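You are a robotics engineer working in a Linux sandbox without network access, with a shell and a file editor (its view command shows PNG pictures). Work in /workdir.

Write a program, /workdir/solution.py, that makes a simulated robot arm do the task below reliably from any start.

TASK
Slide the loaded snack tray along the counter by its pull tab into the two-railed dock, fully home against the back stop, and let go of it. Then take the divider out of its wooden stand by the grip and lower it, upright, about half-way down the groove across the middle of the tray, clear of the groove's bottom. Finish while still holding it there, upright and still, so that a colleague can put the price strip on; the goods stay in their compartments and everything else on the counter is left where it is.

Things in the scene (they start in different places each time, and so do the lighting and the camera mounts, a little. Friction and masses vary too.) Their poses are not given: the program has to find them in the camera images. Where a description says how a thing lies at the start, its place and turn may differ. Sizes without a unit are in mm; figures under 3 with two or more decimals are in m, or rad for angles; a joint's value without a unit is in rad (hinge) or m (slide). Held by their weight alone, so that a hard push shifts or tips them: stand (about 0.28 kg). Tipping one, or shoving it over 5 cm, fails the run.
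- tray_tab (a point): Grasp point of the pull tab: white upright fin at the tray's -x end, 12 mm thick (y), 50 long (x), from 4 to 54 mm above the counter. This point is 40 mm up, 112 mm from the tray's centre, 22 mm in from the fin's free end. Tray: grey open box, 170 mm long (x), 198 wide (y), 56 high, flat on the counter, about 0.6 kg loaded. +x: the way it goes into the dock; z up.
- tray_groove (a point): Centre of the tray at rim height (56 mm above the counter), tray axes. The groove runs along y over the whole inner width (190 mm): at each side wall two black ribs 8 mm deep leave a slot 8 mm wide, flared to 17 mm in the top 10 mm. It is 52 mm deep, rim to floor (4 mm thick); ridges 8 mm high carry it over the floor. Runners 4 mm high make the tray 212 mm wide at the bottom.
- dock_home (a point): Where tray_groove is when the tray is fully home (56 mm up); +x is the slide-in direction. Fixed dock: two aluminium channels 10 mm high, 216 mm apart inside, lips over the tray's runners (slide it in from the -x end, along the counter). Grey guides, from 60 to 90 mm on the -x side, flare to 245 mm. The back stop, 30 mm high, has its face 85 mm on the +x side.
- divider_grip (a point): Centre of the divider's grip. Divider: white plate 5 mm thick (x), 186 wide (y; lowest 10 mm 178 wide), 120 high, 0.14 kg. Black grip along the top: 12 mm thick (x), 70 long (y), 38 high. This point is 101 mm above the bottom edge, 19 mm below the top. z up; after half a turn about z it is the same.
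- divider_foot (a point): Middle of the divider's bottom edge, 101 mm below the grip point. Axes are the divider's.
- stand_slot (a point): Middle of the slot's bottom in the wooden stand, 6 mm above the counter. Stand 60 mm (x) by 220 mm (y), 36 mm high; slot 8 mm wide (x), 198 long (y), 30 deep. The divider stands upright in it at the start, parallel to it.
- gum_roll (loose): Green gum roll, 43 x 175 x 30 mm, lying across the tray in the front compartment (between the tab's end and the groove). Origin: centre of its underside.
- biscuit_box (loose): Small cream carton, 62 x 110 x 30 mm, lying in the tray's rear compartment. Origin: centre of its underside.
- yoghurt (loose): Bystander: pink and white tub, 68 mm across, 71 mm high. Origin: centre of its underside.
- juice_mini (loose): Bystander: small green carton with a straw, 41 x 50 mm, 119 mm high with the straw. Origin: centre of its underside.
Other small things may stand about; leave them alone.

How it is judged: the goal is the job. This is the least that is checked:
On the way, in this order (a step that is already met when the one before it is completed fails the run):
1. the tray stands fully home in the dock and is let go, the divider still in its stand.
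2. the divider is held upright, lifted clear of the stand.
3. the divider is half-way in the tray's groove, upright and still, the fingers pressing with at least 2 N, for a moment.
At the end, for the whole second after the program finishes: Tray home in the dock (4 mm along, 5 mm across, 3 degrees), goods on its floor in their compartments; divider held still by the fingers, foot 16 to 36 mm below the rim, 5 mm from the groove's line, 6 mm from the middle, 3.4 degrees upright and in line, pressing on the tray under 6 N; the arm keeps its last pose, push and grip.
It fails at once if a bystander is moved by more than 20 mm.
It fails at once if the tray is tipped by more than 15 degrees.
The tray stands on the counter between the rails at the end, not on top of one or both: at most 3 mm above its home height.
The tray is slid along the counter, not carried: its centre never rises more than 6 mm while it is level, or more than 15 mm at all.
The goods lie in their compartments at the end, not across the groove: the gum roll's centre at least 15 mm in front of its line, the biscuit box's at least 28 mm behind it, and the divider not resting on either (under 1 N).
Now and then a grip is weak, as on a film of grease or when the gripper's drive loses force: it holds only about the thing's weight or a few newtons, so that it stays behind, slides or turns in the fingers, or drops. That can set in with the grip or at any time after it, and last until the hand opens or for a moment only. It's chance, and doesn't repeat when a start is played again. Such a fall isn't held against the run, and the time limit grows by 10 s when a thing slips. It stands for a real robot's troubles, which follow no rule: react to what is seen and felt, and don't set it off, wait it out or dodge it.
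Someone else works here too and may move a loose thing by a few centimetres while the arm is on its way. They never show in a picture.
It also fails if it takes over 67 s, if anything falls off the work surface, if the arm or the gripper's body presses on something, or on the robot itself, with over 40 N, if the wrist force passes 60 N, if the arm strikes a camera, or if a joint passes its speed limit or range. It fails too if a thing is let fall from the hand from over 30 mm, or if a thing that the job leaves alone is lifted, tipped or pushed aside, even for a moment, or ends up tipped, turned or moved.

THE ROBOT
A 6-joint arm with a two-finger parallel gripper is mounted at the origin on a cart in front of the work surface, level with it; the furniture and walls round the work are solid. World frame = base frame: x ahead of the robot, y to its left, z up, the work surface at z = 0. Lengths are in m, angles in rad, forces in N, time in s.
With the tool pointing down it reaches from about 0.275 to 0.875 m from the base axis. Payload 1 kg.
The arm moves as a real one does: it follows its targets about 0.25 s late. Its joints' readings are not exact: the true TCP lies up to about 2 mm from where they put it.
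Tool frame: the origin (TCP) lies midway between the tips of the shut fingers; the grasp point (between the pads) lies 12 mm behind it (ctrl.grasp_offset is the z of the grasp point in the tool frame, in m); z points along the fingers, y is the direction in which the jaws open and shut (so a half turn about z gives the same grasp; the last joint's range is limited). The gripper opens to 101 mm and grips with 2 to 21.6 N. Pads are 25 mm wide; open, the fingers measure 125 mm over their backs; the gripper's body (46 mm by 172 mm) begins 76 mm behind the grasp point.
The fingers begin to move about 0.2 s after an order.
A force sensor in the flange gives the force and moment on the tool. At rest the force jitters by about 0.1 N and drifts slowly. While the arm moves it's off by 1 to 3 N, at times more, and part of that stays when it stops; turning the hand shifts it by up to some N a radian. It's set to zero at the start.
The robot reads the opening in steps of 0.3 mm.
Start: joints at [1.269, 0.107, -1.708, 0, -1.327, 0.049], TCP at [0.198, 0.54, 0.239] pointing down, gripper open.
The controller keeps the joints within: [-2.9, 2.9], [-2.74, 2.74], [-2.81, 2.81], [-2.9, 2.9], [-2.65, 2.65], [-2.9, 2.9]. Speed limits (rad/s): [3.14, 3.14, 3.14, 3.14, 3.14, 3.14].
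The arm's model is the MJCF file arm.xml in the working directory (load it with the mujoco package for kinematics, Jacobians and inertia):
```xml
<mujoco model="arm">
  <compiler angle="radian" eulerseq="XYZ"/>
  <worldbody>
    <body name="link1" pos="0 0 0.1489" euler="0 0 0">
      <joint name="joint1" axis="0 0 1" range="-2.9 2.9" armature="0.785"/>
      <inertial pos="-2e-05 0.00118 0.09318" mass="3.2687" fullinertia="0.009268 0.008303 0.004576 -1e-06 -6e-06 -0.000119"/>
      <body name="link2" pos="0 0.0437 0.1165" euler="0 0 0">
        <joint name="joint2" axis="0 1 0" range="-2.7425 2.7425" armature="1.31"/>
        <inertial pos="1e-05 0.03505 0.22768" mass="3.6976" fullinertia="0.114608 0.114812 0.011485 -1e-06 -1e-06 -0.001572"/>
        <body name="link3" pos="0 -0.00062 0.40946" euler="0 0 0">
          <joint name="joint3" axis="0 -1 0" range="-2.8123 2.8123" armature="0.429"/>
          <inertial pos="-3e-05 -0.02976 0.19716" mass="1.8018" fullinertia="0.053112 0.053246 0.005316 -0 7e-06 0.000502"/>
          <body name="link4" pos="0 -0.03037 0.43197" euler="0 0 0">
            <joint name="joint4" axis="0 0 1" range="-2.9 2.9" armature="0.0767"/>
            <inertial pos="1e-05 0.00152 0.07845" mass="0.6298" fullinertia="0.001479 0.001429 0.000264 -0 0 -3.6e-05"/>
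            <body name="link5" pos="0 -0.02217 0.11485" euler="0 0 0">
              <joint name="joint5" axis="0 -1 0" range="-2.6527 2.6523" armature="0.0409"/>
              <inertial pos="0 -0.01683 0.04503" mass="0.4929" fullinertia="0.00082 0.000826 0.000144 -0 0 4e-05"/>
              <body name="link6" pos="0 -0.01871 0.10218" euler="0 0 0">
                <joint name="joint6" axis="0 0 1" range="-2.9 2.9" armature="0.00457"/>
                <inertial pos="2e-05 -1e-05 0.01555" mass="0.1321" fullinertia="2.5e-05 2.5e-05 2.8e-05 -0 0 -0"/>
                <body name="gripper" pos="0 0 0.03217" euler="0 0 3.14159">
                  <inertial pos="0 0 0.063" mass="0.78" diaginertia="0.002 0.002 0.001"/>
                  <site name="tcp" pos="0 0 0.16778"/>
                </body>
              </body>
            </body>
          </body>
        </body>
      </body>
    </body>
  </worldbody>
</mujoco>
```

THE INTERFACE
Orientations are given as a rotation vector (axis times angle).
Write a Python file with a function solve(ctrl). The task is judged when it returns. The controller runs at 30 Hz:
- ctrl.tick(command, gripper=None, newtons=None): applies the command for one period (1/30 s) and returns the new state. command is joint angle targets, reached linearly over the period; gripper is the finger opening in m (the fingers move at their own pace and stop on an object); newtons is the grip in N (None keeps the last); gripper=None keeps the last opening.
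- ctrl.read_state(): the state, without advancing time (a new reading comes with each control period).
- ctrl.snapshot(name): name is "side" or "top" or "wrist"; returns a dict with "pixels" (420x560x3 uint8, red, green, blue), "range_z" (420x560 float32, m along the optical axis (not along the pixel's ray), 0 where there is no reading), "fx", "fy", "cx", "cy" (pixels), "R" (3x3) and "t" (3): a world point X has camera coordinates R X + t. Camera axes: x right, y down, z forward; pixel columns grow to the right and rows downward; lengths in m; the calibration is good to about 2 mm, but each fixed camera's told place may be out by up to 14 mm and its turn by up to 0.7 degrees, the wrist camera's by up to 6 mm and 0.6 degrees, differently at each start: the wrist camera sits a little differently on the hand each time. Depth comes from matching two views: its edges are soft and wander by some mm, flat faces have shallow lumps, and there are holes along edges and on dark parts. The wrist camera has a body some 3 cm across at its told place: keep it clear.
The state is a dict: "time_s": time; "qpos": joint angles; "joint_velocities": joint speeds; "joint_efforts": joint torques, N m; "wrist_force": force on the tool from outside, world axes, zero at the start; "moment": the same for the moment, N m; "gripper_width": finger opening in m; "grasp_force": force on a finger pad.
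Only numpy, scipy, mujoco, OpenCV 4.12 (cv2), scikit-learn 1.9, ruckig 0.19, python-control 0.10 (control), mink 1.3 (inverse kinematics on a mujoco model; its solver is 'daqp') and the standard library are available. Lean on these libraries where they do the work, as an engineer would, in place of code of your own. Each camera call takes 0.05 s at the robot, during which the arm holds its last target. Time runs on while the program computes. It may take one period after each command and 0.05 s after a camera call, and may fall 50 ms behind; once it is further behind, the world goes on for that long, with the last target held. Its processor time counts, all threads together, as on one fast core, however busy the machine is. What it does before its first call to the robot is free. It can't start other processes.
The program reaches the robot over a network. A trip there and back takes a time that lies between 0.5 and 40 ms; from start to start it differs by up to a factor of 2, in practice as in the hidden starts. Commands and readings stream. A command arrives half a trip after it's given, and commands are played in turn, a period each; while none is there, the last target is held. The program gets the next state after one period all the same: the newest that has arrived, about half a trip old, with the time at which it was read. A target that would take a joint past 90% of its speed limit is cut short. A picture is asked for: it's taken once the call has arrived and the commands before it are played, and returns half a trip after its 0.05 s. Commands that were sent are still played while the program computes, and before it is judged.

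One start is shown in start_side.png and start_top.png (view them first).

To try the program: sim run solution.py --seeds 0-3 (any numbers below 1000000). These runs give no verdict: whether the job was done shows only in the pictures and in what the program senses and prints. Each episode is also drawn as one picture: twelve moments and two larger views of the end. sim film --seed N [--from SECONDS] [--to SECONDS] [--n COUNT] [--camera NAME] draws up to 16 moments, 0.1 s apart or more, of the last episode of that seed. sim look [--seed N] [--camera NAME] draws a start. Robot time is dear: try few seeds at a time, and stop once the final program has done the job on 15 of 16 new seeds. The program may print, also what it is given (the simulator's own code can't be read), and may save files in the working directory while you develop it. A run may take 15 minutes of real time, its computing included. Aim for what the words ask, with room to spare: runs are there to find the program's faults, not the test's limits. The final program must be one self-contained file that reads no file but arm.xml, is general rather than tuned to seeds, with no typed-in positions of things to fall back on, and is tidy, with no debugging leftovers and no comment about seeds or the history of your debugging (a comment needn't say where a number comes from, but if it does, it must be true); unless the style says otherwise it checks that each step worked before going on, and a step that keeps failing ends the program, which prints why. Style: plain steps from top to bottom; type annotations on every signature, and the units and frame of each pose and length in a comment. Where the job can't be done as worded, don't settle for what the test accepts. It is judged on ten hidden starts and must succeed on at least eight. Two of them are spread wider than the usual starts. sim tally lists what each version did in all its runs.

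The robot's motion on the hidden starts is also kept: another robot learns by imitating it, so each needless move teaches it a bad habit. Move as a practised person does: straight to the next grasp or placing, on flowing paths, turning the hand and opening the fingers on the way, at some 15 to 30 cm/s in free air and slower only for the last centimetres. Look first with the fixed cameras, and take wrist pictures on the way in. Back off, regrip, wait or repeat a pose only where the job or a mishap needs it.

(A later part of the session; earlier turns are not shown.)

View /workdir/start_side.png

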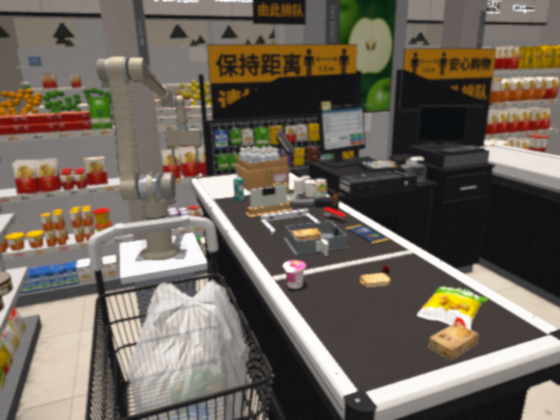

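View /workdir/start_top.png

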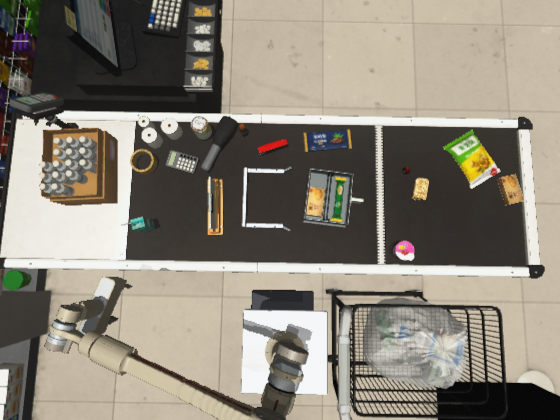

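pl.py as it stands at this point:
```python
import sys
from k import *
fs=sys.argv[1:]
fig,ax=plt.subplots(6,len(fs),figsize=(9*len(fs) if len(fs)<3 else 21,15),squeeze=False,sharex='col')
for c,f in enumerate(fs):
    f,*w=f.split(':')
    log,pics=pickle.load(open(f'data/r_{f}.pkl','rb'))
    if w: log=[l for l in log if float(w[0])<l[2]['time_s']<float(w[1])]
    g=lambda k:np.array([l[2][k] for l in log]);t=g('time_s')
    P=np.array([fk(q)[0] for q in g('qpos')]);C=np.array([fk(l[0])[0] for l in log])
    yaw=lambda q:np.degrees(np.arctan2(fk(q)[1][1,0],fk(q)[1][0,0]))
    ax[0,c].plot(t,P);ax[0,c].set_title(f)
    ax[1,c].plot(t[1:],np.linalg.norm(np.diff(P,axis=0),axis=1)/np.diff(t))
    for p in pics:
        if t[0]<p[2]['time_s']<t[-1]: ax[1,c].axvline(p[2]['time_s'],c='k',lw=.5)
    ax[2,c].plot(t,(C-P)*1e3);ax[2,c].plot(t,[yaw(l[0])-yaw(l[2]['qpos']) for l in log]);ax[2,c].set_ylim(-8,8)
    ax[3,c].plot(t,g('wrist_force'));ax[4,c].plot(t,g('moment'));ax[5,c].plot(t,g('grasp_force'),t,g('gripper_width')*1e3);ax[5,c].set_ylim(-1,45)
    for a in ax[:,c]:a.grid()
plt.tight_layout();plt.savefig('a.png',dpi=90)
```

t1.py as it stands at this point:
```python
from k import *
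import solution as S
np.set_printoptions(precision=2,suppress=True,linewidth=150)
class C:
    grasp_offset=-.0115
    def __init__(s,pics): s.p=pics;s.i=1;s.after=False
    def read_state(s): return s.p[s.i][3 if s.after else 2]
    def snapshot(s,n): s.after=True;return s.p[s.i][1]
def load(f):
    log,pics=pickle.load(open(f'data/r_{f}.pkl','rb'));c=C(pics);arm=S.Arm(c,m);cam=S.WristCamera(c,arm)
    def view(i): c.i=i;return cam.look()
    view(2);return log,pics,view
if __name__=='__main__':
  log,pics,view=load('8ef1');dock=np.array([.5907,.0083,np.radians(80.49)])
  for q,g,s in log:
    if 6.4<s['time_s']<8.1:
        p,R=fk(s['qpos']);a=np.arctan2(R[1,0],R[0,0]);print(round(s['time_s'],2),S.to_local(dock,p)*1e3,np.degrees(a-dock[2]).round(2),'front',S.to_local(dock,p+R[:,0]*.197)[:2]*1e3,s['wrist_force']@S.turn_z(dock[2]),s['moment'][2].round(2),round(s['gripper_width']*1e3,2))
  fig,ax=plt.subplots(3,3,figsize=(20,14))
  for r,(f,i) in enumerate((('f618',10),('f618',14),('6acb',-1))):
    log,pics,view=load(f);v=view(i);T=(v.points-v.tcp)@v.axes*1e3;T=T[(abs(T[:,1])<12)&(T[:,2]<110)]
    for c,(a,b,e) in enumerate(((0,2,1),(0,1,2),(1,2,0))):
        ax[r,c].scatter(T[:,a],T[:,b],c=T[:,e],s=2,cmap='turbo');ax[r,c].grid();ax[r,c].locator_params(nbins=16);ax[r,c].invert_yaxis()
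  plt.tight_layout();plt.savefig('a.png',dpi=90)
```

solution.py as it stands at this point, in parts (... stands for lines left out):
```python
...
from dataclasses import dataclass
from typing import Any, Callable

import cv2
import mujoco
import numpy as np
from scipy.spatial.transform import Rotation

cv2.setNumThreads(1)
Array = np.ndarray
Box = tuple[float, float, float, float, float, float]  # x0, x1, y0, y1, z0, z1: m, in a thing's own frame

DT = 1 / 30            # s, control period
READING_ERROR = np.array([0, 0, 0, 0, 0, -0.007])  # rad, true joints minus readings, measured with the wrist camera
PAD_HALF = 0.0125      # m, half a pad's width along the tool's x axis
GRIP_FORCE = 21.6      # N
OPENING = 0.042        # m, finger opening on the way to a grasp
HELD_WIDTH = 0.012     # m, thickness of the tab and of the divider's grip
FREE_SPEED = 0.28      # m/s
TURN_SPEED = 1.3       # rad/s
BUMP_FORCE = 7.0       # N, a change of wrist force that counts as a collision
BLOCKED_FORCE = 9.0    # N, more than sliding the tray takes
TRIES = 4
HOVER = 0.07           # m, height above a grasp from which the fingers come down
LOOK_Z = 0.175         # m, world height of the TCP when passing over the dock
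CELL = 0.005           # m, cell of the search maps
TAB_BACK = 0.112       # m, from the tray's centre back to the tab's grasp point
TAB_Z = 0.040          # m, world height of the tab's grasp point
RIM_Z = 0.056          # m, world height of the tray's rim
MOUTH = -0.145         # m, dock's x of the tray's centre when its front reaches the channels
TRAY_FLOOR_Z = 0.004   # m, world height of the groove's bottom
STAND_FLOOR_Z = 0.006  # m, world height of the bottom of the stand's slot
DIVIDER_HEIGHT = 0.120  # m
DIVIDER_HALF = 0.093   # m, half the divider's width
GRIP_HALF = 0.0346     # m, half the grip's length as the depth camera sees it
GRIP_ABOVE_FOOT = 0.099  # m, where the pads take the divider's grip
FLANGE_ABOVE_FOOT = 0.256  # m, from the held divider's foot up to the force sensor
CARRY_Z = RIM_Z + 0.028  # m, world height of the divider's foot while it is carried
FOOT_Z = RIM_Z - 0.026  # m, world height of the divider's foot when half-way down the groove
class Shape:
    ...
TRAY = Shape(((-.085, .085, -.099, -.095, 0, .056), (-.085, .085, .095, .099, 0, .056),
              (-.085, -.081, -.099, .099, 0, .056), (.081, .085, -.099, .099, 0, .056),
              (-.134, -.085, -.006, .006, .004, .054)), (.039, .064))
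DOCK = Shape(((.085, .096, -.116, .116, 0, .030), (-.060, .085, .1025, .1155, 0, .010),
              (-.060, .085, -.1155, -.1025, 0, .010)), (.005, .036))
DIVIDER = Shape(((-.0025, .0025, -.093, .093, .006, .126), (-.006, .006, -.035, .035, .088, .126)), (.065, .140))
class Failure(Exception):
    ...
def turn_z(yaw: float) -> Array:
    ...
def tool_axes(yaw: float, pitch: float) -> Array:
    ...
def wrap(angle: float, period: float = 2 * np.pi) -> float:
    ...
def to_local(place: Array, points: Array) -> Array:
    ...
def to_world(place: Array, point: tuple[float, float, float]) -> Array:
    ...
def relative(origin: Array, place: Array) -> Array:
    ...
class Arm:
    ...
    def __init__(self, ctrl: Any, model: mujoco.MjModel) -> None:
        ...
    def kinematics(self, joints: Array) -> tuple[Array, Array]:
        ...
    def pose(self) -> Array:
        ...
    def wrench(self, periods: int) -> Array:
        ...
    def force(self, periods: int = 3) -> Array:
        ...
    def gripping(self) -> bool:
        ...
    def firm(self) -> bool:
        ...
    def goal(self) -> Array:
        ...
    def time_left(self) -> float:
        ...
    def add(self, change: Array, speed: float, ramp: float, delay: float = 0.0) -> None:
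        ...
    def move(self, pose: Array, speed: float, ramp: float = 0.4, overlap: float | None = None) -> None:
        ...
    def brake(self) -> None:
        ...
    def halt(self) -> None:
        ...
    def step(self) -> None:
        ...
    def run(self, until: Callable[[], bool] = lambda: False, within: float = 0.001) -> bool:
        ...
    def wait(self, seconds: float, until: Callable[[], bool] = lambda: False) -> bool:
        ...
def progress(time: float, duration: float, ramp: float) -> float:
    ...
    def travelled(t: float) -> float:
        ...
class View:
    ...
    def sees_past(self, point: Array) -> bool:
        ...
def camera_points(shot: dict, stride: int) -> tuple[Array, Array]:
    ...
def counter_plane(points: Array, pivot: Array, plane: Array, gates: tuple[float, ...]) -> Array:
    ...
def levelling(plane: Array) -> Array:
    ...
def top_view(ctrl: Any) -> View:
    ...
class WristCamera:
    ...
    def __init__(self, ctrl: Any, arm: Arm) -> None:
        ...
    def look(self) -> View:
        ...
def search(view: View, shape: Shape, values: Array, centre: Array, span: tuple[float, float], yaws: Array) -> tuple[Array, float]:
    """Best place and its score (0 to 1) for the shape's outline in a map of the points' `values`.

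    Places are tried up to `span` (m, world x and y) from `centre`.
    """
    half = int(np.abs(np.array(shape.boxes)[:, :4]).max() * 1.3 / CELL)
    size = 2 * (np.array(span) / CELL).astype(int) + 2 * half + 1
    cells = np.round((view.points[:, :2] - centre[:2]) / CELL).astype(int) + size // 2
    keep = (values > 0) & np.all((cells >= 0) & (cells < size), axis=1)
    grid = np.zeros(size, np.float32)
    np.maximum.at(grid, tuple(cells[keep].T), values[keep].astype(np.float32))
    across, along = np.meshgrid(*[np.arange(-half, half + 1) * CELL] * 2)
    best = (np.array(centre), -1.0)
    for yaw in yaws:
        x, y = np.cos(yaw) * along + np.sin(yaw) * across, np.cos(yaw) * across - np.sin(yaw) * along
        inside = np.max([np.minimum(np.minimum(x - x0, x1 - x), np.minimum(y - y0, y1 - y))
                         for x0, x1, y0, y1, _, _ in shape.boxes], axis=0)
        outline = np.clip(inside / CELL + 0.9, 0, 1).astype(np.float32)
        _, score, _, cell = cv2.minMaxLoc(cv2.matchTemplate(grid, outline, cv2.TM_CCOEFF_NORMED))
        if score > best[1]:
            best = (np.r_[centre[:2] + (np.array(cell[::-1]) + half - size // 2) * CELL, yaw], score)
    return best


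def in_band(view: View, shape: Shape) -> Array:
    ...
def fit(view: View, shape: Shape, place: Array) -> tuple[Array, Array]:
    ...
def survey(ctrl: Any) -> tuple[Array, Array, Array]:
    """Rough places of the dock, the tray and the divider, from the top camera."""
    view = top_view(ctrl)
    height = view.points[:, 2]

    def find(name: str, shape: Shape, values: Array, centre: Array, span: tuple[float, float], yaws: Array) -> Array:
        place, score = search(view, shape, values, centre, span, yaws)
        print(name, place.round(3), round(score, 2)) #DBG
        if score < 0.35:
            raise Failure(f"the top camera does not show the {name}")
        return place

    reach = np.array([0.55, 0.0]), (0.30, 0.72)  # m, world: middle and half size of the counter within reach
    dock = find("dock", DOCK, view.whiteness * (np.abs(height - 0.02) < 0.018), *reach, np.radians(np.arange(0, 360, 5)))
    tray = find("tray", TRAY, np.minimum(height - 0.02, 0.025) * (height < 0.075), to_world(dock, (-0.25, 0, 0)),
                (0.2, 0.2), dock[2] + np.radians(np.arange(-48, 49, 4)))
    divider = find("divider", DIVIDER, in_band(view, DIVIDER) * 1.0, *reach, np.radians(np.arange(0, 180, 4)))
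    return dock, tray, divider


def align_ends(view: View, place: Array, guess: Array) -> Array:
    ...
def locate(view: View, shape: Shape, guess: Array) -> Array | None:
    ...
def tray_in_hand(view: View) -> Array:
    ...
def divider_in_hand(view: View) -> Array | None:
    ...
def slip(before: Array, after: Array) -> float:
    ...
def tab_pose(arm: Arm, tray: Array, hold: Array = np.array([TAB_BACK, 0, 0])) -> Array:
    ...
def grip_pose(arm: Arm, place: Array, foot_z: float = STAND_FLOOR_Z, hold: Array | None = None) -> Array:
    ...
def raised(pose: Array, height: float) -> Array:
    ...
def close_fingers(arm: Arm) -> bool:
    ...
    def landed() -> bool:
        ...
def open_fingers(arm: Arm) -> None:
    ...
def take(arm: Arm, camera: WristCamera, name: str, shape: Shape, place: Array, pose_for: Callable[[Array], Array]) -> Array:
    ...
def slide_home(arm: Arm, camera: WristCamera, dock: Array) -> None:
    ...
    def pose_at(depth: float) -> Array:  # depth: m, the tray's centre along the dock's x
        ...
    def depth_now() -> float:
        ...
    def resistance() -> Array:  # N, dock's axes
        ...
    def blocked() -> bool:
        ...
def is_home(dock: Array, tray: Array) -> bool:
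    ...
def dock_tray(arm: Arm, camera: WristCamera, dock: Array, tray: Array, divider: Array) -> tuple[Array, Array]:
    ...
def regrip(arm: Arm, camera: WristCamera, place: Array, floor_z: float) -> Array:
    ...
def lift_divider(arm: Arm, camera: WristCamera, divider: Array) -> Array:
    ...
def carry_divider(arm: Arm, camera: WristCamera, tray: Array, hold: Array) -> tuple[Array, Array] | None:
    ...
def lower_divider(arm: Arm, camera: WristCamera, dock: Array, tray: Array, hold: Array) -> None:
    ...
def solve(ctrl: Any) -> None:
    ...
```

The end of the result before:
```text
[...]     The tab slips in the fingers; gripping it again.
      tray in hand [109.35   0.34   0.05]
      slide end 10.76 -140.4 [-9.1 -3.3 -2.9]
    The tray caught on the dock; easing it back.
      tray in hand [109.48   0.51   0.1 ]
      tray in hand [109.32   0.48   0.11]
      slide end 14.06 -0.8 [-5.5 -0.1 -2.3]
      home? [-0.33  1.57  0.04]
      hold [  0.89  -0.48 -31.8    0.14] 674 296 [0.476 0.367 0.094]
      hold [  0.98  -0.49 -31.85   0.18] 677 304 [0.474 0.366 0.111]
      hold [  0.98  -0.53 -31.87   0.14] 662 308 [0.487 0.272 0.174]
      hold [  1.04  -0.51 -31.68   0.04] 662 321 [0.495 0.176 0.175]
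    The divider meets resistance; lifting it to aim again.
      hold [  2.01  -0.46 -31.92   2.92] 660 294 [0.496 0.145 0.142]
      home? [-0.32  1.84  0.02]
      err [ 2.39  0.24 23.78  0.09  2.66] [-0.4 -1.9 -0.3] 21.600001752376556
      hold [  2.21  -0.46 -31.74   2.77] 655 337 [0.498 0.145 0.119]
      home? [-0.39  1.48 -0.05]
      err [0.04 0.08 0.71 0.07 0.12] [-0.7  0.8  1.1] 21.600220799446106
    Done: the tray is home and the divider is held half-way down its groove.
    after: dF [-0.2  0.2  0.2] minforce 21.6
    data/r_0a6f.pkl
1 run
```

```bash
cd /workdir; python pl.py 1bfd:12.5:19 b639:12:24; ls -t pics | grep _32.png | head -1 | xargs -I{} cp pics/{} c.png
```

View /workdir/a.png

View /workdir/c.png

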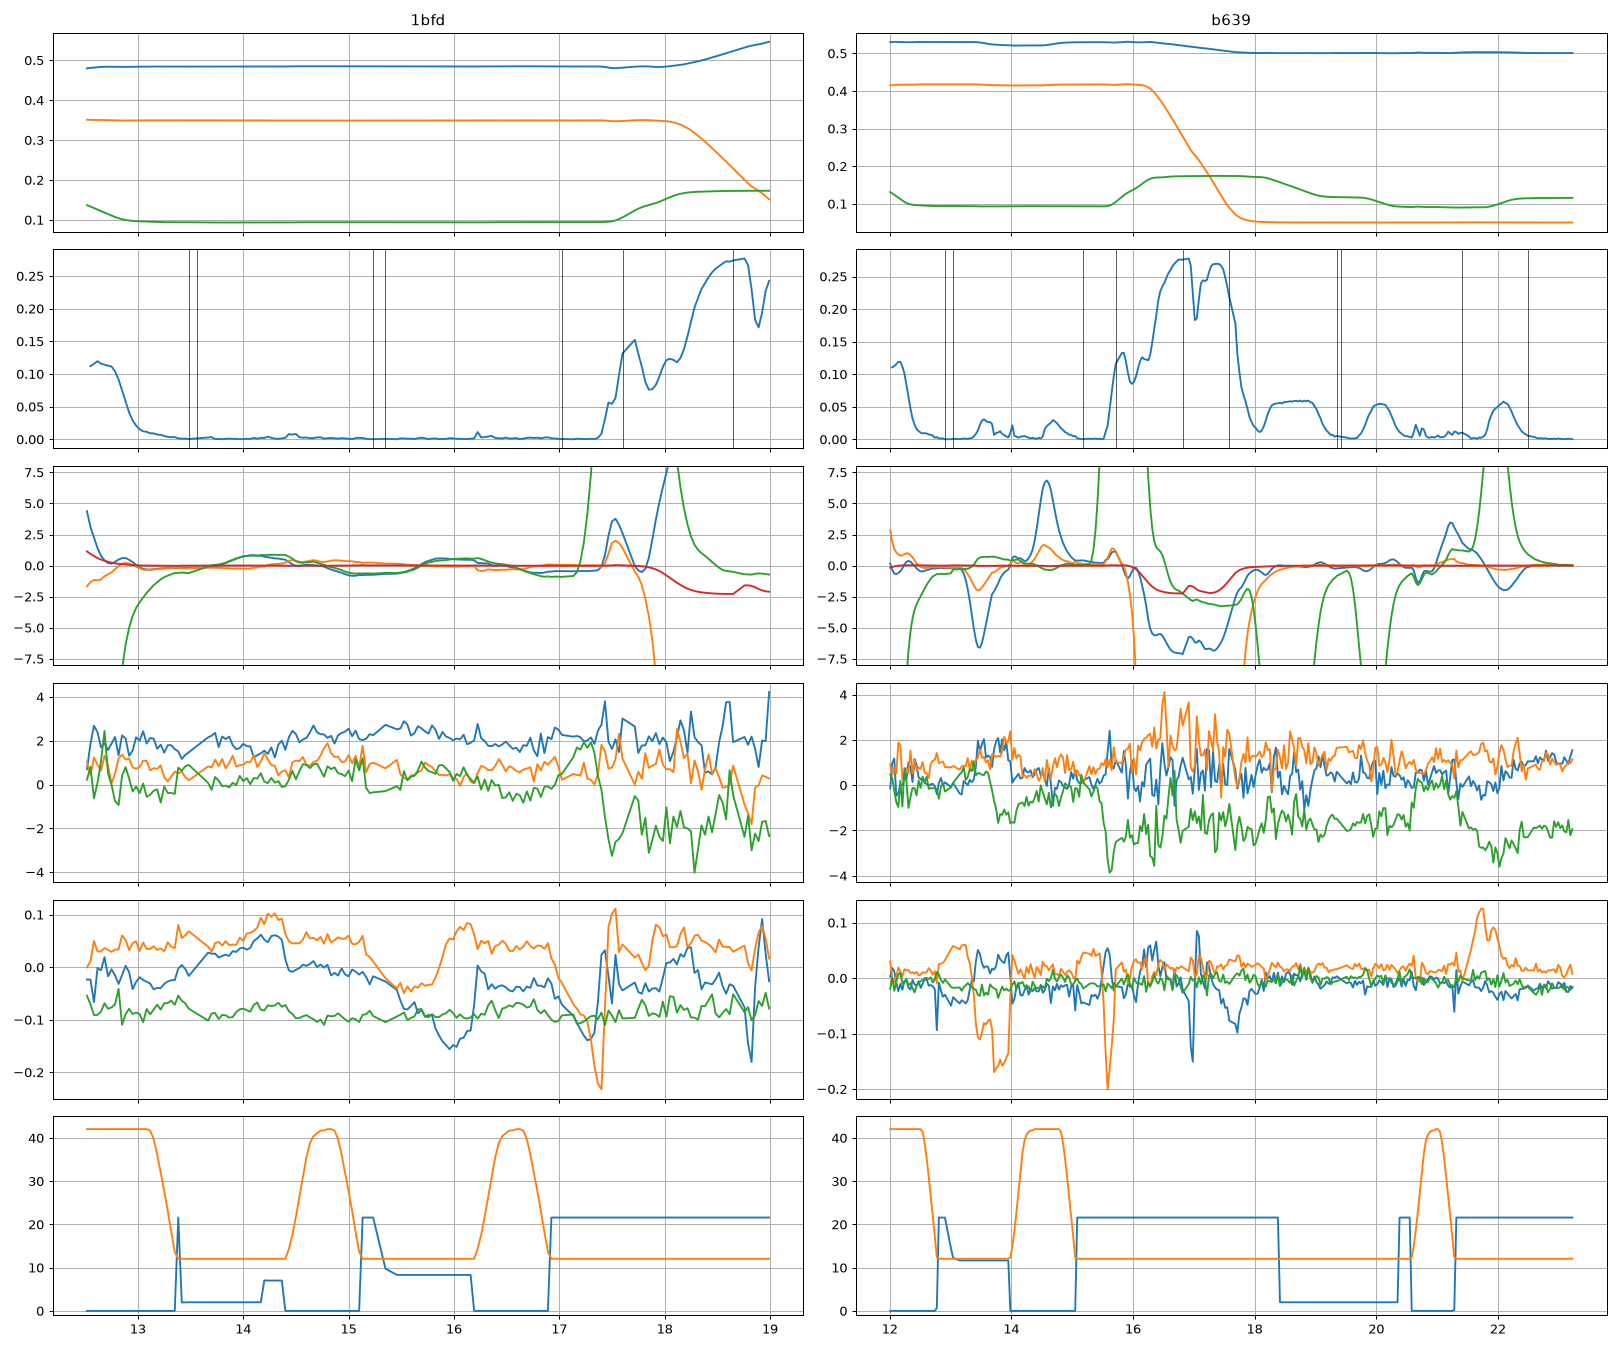

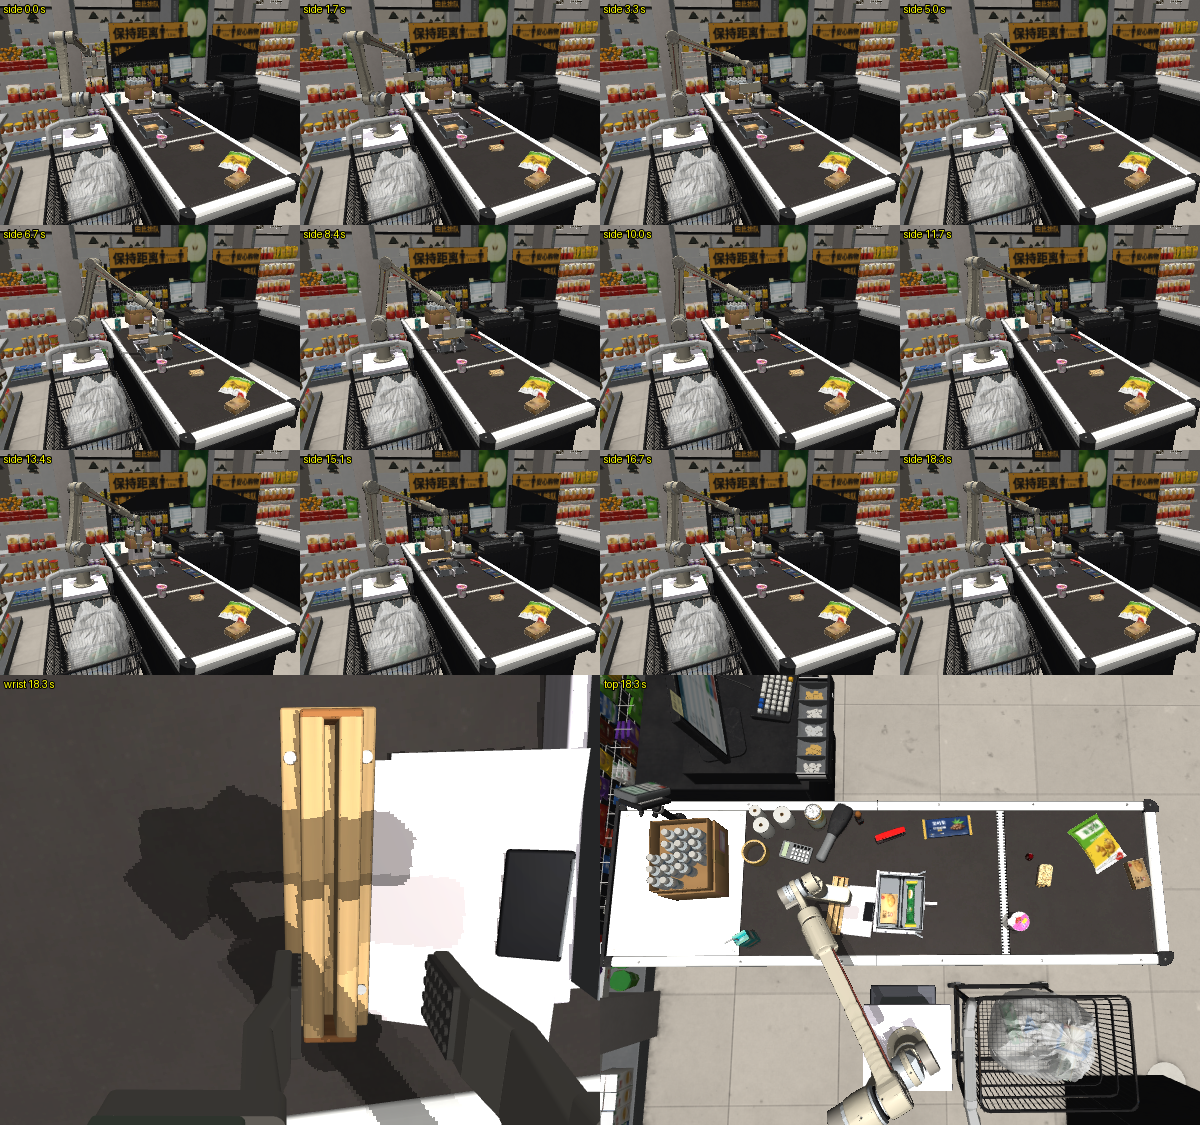

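```bash
cd /workdir; cat > t14.py <<'E'
from t1 import *
import glob,io,contextlib
for fn in sorted(glob.glob('data/r_*.pkl')):
    f=fn[7:11];log,pics=pickle.load(open(fn,'rb'))
    P=np.array([fk(l[2]['qpos'])[0] for l in log]);G=np.array([l[2]['grasp_force'] for l in log]);o=[]
    on=[i for i in range(1,len(G)) if G[i]>5 and G[i-1]<=5]
    for top,sel in((.057,[i for i in on if P[i,2]<.05]),(.127,[i for i in on if P[i,2]>.08])):
        if not sel: continue
        g=sel[0];j=max(i for i in range(g) if P[i,2]>top);R=fk(log[g][2]['qpos'])[1];o+=list(((P[j]-P[g])@R)[:2]*1e3)
    c=C(pics);c.i=0;v=S.top_view(c);h=v.points[:,2];sc=[]
    for sh,val,span in((S.DOCK,v.whiteness*(abs(h-.02)<.018),360),(S.DIVIDER,S.in_band(v,S.DIVIDER)*1.,180)):
        a,s1=S.search(v,sh,val,np.array([.55,0]),(.3,.72),np.radians(np.arange(0,span,5)))
        val2=val*(np.linalg.norm(v.points[:,:2]-a[:2],axis=1)>.16);b,s2=S.search(v,sh,val2,np.array([.55,0]),(.3,.72),np.radians(np.arange(0,span,5)));sc+=[s1,s2]
        if sh is S.DOCK: d=a
    val=np.minimum(h-.02,.025)*(h<.075);a,s1=S.search(v,S.TRAY,val,S.to_world(d,(-.25,0,0)),(.2,.2),d[2]+np.radians(np.arange(-48,49,4)))
    b2,s2=S.search(v,S.TRAY,val,S.to_world(d,(-.25,0,0)),(.2,.2),a[2]+np.radians(np.r_[-40:-11:4,12:41:4]))
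    print(f,np.array(o).round(1),np.array(sc+[s1,s2]),b)
E
python t14.py
```

```text
0a6f [0.1 1.5 1.7 2.1] [0.78 0.45 0.75 0.46 0.59 0.23] [0.74 0.68 1.66]
17a0 [ 0.4  0.6  1.  -0.5] [0.78 0.43 0.73 0.47 0.51 0.2 ] [0.75 0.68 1.66]
195c [ 2.1  1.   0.9 -1.2] [0.81 0.43 0.77 0.47 0.59 0.25] [0.73 0.68 1.66]
1bfd [-0.7  3.6 -2.1 -1.5] [0.74 0.44 0.77 0.45 0.58 0.29] [0.42 0.53 2.01]
291c [1.6 1.5 1.6 2. ] [0.75 0.42 0.82 0.46 0.47 0.22] [0.74 0.69 1.66]
2e09 [0.8 0.9 3.1 1.2] [0.79 0.42 0.82 0.46 0.43 0.23] [0.71 0.68 1.66]
3978 [0.7 0.6 5.1 0.3] [0.77 0.43 0.63 0.5  0.51 0.2 ] [0.4  0.57 2.79]
43d3 [0.7 1.2 0.3 2.8] [0.78 0.44 0.82 0.48 0.58 0.25] [0.73 0.67 1.66]
4619 [ 1.   1.6  1.7 -0.1] [0.82 0.42 0.71 0.46 0.55 0.26] [0.74 0.68 1.66]
4bdd [ 2.5  0.8  0.8 -0.7] [0.76 0.49 0.71 0.48 0.59 0.24] [0.73 0.7  1.66]
4cd0 [ 1.7  0.2 -0.5  1. ] [0.78 0.42 0.8  0.43 0.56 0.26] [0.42 0.51 2.01]
61a9 [ 1.3  0.3 -0.5  1.8] [0.77 0.44 0.67 0.5  0.59 0.23] [0.43 0.57 2.09]
6acb [ 2.4 -0.2  1.1  2.4] [0.81 0.43 0.72 0.45 0.59 0.27] [0.73 0.69 1.66]
6da7 [ 1.5  1.1  1.2 -0.3] [0.77 0.43 0.73 0.46 0.58 0.22] [0.73 0.69 1.66]
7e46 [1.2 0.1 2.8 1.4] [0.81 0.45 0.68 0.45 0.64 0.26] [0.71 0.68 1.66]
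8242 [ 1.4  1.3 -0.4  2.2] [0.76 0.45 0.78 0.47 0.57 0.21] [0.74 0.69 1.66]
828b [1.  0.6 1.8 0.7] [0.72 0.43 0.6  0.43 0.53 0.23] [ 0.41 -0.42  0.17]
8ef1 [2.2 0.9 3.8 2.9] [0.79 0.43 0.81 0.45 0.59 0.27] [0.41 0.53 0.  ]
9c41 [ 1.8 -0.6  0.6 -0.3] [0.77 0.45 0.78 0.42 0.55 0.27] [0.71 0.68 1.66]
a51e [ 1.  -0.2  1.1  1.9] [0.78 0.41 0.82 0.48 0.56 0.23] [0.73 0.68 1.66]
b639 [ 1.1  0.4 -0.4  2. ] [0.8  0.44 0.8  0.47 0.57 0.26] [0.72 0.68 1.66]
bc9d [ 1.5  1.4  0.1 -0.2] [0.73 0.4  0.79 0.46 0.62 0.25] [0.73 0.7  1.66]
bf47 [ 1.6  0.   1.  -0.3] [0.75 0.43 0.77 0.44 0.6  0.24] [0.73 0.68 1.66]
bfe5 [2.2 1.8 1.6 0.6] [0.8  0.44 0.83 0.41 0.52 0.21] [0.74 0.7  1.66]
c10c [ 2.4  1.3  4.7 -0.7] [0.72 0.45 0.57 0.43 0.52 0.25] [0.71 0.69 1.66]
c40a [ 1.2  2.2 -1.7  0.9] [0.74 0.41 0.57 0.46 0.46 0.21] [0.75 0.69 1.66]
c87c [0.5 2.  2.2 1.9] [0.85 0.43 0.76 0.46 0.62 0.26] [0.73 0.69 1.66]
cc43 [0.4 1.2 2.  1.8] [0.75 0.44 0.65 0.44 0.6  0.25] [0.72 0.67 1.66]
d35e [1.5 1.2 1.3 1. ] [0.84 0.44 0.75 0.45 0.6  0.24] [0.43 0.57 2.62]
d772 [ 1.6  0.2 -2.7 -0.5] [0.65 0.43 0.64 0.48 0.54 0.23] [0.72 0.69 1.66]
d9c8 [ 0.6  0.  -2.2  3.3] [0.79 0.43 0.62 0.46 0.51 0.21] [0.73 0.67 1.66]
f3f6 [1.5 0.1 0.4 0.9] [0.8  0.44 0.8  0.46 0.59 0.23] [0.71 0.68 1.66]
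f618 [2.  0.4 0.7 2.2] [0.77 0.42 0.75 0.49 0.62 0.23] [0.74 0.68 1.66]
```

```bash
cd /workdir; cat > t15.py <<'E'
from t1 import *
import glob
R=[]
for fn in sorted(glob.glob('data/r_*.pkl')):
    log,pics=pickle.load(open(fn,'rb'));c=C(pics);c.i=0;v=S.top_view(c);h=v.points[:,2];sc=[]
    for val in (S.in_band(v,S.DIVIDER)*1.,(h>.05)*1.,np.minimum(h-.04,.06),np.minimum(h-.02,.09),np.minimum(h-.03,.05)):
        Y=np.radians(np.arange(0,180,3));a,s1=S.search(v,S.DIVIDER,val,np.array([.55,0]),(.3,.72),Y)
        if not sc: a0=a
        assert np.linalg.norm(a[:2]-a0[:2])<.03
        val2=val*(np.linalg.norm(v.points[:,:2]-a[:2],axis=1)>.14);b,s2=S.search(v,S.DIVIDER,val2,np.array([.55,0]),(.3,.72),Y);sc+=[[s1,s2,s1-s2]]
    R.append(sc)
R=np.array(R);print(R.min(0),R.max(0),sep='\n')
E
python t15.py
```

```text
Traceback (most recent call last):
  File "/workdir/t15.py", line 9, in <module>
    assert np.linalg.norm(a[:2]-a0[:2])<.03
           ^^^^^^^^^^^^^^^^^^^^^^^^^^^^^^^^
AssertionError
```

```bash
cd /workdir; cat > t15.py <<'E'
from t1 import *
import glob
R=[];B=S.Shape(((-.006,.006,-.093,.093,0,.1),),(0,1));ST=S.Shape(((-.022,.022,-.105,.105,0,.1),),(0,1))
for fn in sorted(glob.glob('data/r_*.pkl')):
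    log,pics=pickle.load(open(fn,'rb'));c=C(pics);c.i=0;v=S.top_view(c);h=v.points[:,2];sc=[]
    bd=lambda a,b:((h>a)&(h<b))*1.
    for sh,val in ((S.DIVIDER,bd(.065,.14)),(B,bd(.065,.14)),(S.DIVIDER,bd(.05,.14)),(B,bd(.05,.14)),(S.DIVIDER,bd(.08,.14)),(B,bd(.05,.3)),(B,bd(.02,.14)*np.minimum(h,.09))):
        Y=np.radians(np.arange(0,180,4));a,s1=S.search(v,sh,val,np.array([.55,0]),(.3,.72),Y)
        if not sc: a0=a
        bad=np.linalg.norm(a[:2]-a0[:2])>.03
        val2=val*(np.linalg.norm(v.points[:,:2]-a[:2],axis=1)>.14);b,s2=S.search(v,sh,val2,np.array([.55,0]),(.3,.72),Y);sc+=[[s1,s2,s1-s2-bad]]
    R.append(sc)
R=np.array(R);print(np.c_[R.min(0),R.max(0)])
E
python t15.py
```

```text
[[ 0.57  0.42  0.11  0.84  0.48  0.38]
 [ 0.56  0.41 -0.81  0.83  0.51  0.39]
 [ 0.56  0.42  0.11  0.82  0.48  0.37]
 [ 0.55  0.41 -0.91  0.82  0.51  0.38]
 [ 0.59  0.42  0.13  0.88  0.49  0.41]
 [ 0.55  0.37 -0.83  0.82  0.42  0.44]
 [ 0.79  0.68 -1.    1.    1.   -0.78]]
```

```bash
cd /workdir; cat > t15.py <<'E'
from t1 import *
import glob,cv2
mt=cv2.matchTemplate
V=[]
for fn in sorted(glob.glob('data/r_*.pkl')):
    log,pics=pickle.load(open(fn,'rb'));c=C(pics);c.i=0;V.append(S.top_view(c))
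ref={}
for sig in (0,.8,1.3):
  bl=(lambda x:cv2.GaussianBlur(x,(0,0),sig)) if sig else (lambda x:x)
  cv2.matchTemplate=lambda g,t,m:mt(bl(g),bl(t),m)
  R=[]
  for n,v in enumerate(V):
    h=v.points[:,2];sc=[];bd=lambda a,b:((h>a)&(h<b))*1.
    for k,(sh,val,sp) in enumerate(((S.DIVIDER,bd(.065,.14),180),(S.DIVIDER,bd(.08,.14),180),(S.DIVIDER,bd(.08,.4),180),(S.DOCK,v.whiteness*(abs(h-.02)<.018),360))):
        Y=np.radians(np.arange(0,sp,5));a,s1=S.search(v,sh,val,np.array([.55,0]),(.3,.72),Y)
        a0=ref.setdefault((n,sp),a);e=np.linalg.norm(a[:2]-a0[:2])
        val2=val*(np.linalg.norm(v.points[:,:2]-a0[:2],axis=1)>(.115 if sp==180 else .16));b,s2=S.search(v,sh,val2,np.array([.55,0]),(.3,.72),Y);sc+=[[s1,s2,s1-s2,e]]
    R.append(sc)
  R=np.array(R);print(sig);print(np.c_[R.min(0),R.max(0)])
E
python t15.py
```

```text
0
[[0.57 0.41 0.11 0.   0.83 0.49 0.41 0.  ]
 [0.58 0.43 0.12 0.   0.85 0.5  0.39 0.02]
 [0.58 0.4  0.13 0.   0.85 0.46 0.42 0.02]
 [0.65 0.4  0.22 0.   0.85 0.49 0.43 0.  ]]
0.8
[[ 0.98  0.98 -0.    0.17  1.    1.    0.02  0.76]
 [ 0.73  0.91 -0.18  0.    1.    1.    0.    0.92]
 [ 0.75  0.71 -0.25  0.    1.    1.    0.29  0.93]
 [ 0.74  0.52  0.19  0.    0.93  0.64  0.39  0.01]]
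1.3
[[1.   1.   0.   0.21 1.   1.   0.   1.1 ]
 [1.   1.   0.   0.17 1.   1.   0.   0.82]
 [1.   0.96 0.   0.19 1.   1.   0.04 1.05]
 [0.73 0.57 0.13 0.   0.94 0.69 0.35 0.01]]
```

```bash
cd /workdir; python - <<'E'
s=open('solution.py').read()
def rep(a,b):
    global s
    assert s.count(a)==1,(s.count(a),a); s=s.replace(a,b)
rep('''    across, along = np.meshgrid''','''    grid = BL(grid)
    window = np.ones((2 * half + 1,) * 2, np.float32)
    sums, squares = (cv2.matchTemplate(grid ** power, window, cv2.TM_CCORR) for power in (1, 2))
    spread = np.sqrt(squares - sums ** 2 / window.size + 5.0)  # the constant keeps an empty patch from scoring
    across, along = np.meshgrid''')
rep('''        outline = np.clip(inside / CELL + 0.9, 0, 1).astype(np.float32)
        _, score, _, cell = cv2.minMaxLoc(cv2.matchTemplate(grid, outline, cv2.TM_CCOEFF_NORMED))''','''        outline = BL(np.clip(inside / CELL + 0.9, 0, 1).astype(np.float32))
        outline -= outline.mean()
        _, score, _, cell = cv2.minMaxLoc(cv2.matchTemplate(grid, outline / np.linalg.norm(outline), cv2.TM_CCORR) / spread)''')
rep("np.minimum(height - 0.02, 0.025) *","np.minimum(height / 0.025 - 0.8, 1) *")
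s=s.replace("Array = np.ndarray\n","Array = np.ndarray\nBL = lambda x: x\n")
open('solution.py','w').write(s)
E
sed -i 's/  cv2.matchTemplate=.*/  S.BL=bl/' t15.py; python t15.py
```

```text
0
[[0.56 0.41 0.11 0.   0.81 0.49 0.4  0.  ]
 [0.57 0.42 0.12 0.   0.83 0.49 0.37 0.02]
 [0.57 0.39 0.14 0.   0.83 0.45 0.41 0.02]
 [0.65 0.4  0.21 0.   0.84 0.49 0.42 0.  ]]
0.8
[[0.64 0.51 0.11 0.   0.92 0.58 0.4  0.06]
 [0.63 0.51 0.1  0.   0.92 0.58 0.4  0.06]
 [0.63 0.5  0.08 0.   0.92 0.58 0.4  0.06]
 [0.73 0.52 0.19 0.   0.92 0.63 0.38 0.01]]
1.3
[[0.63 0.58 0.04 0.   0.93 0.65 0.33 0.06]
 [0.62 0.58 0.04 0.   0.93 0.65 0.34 0.06]
 [0.63 0.57 0.   0.   0.93 0.65 0.35 0.29]
 [0.72 0.56 0.13 0.   0.92 0.67 0.34 0.01]]
```

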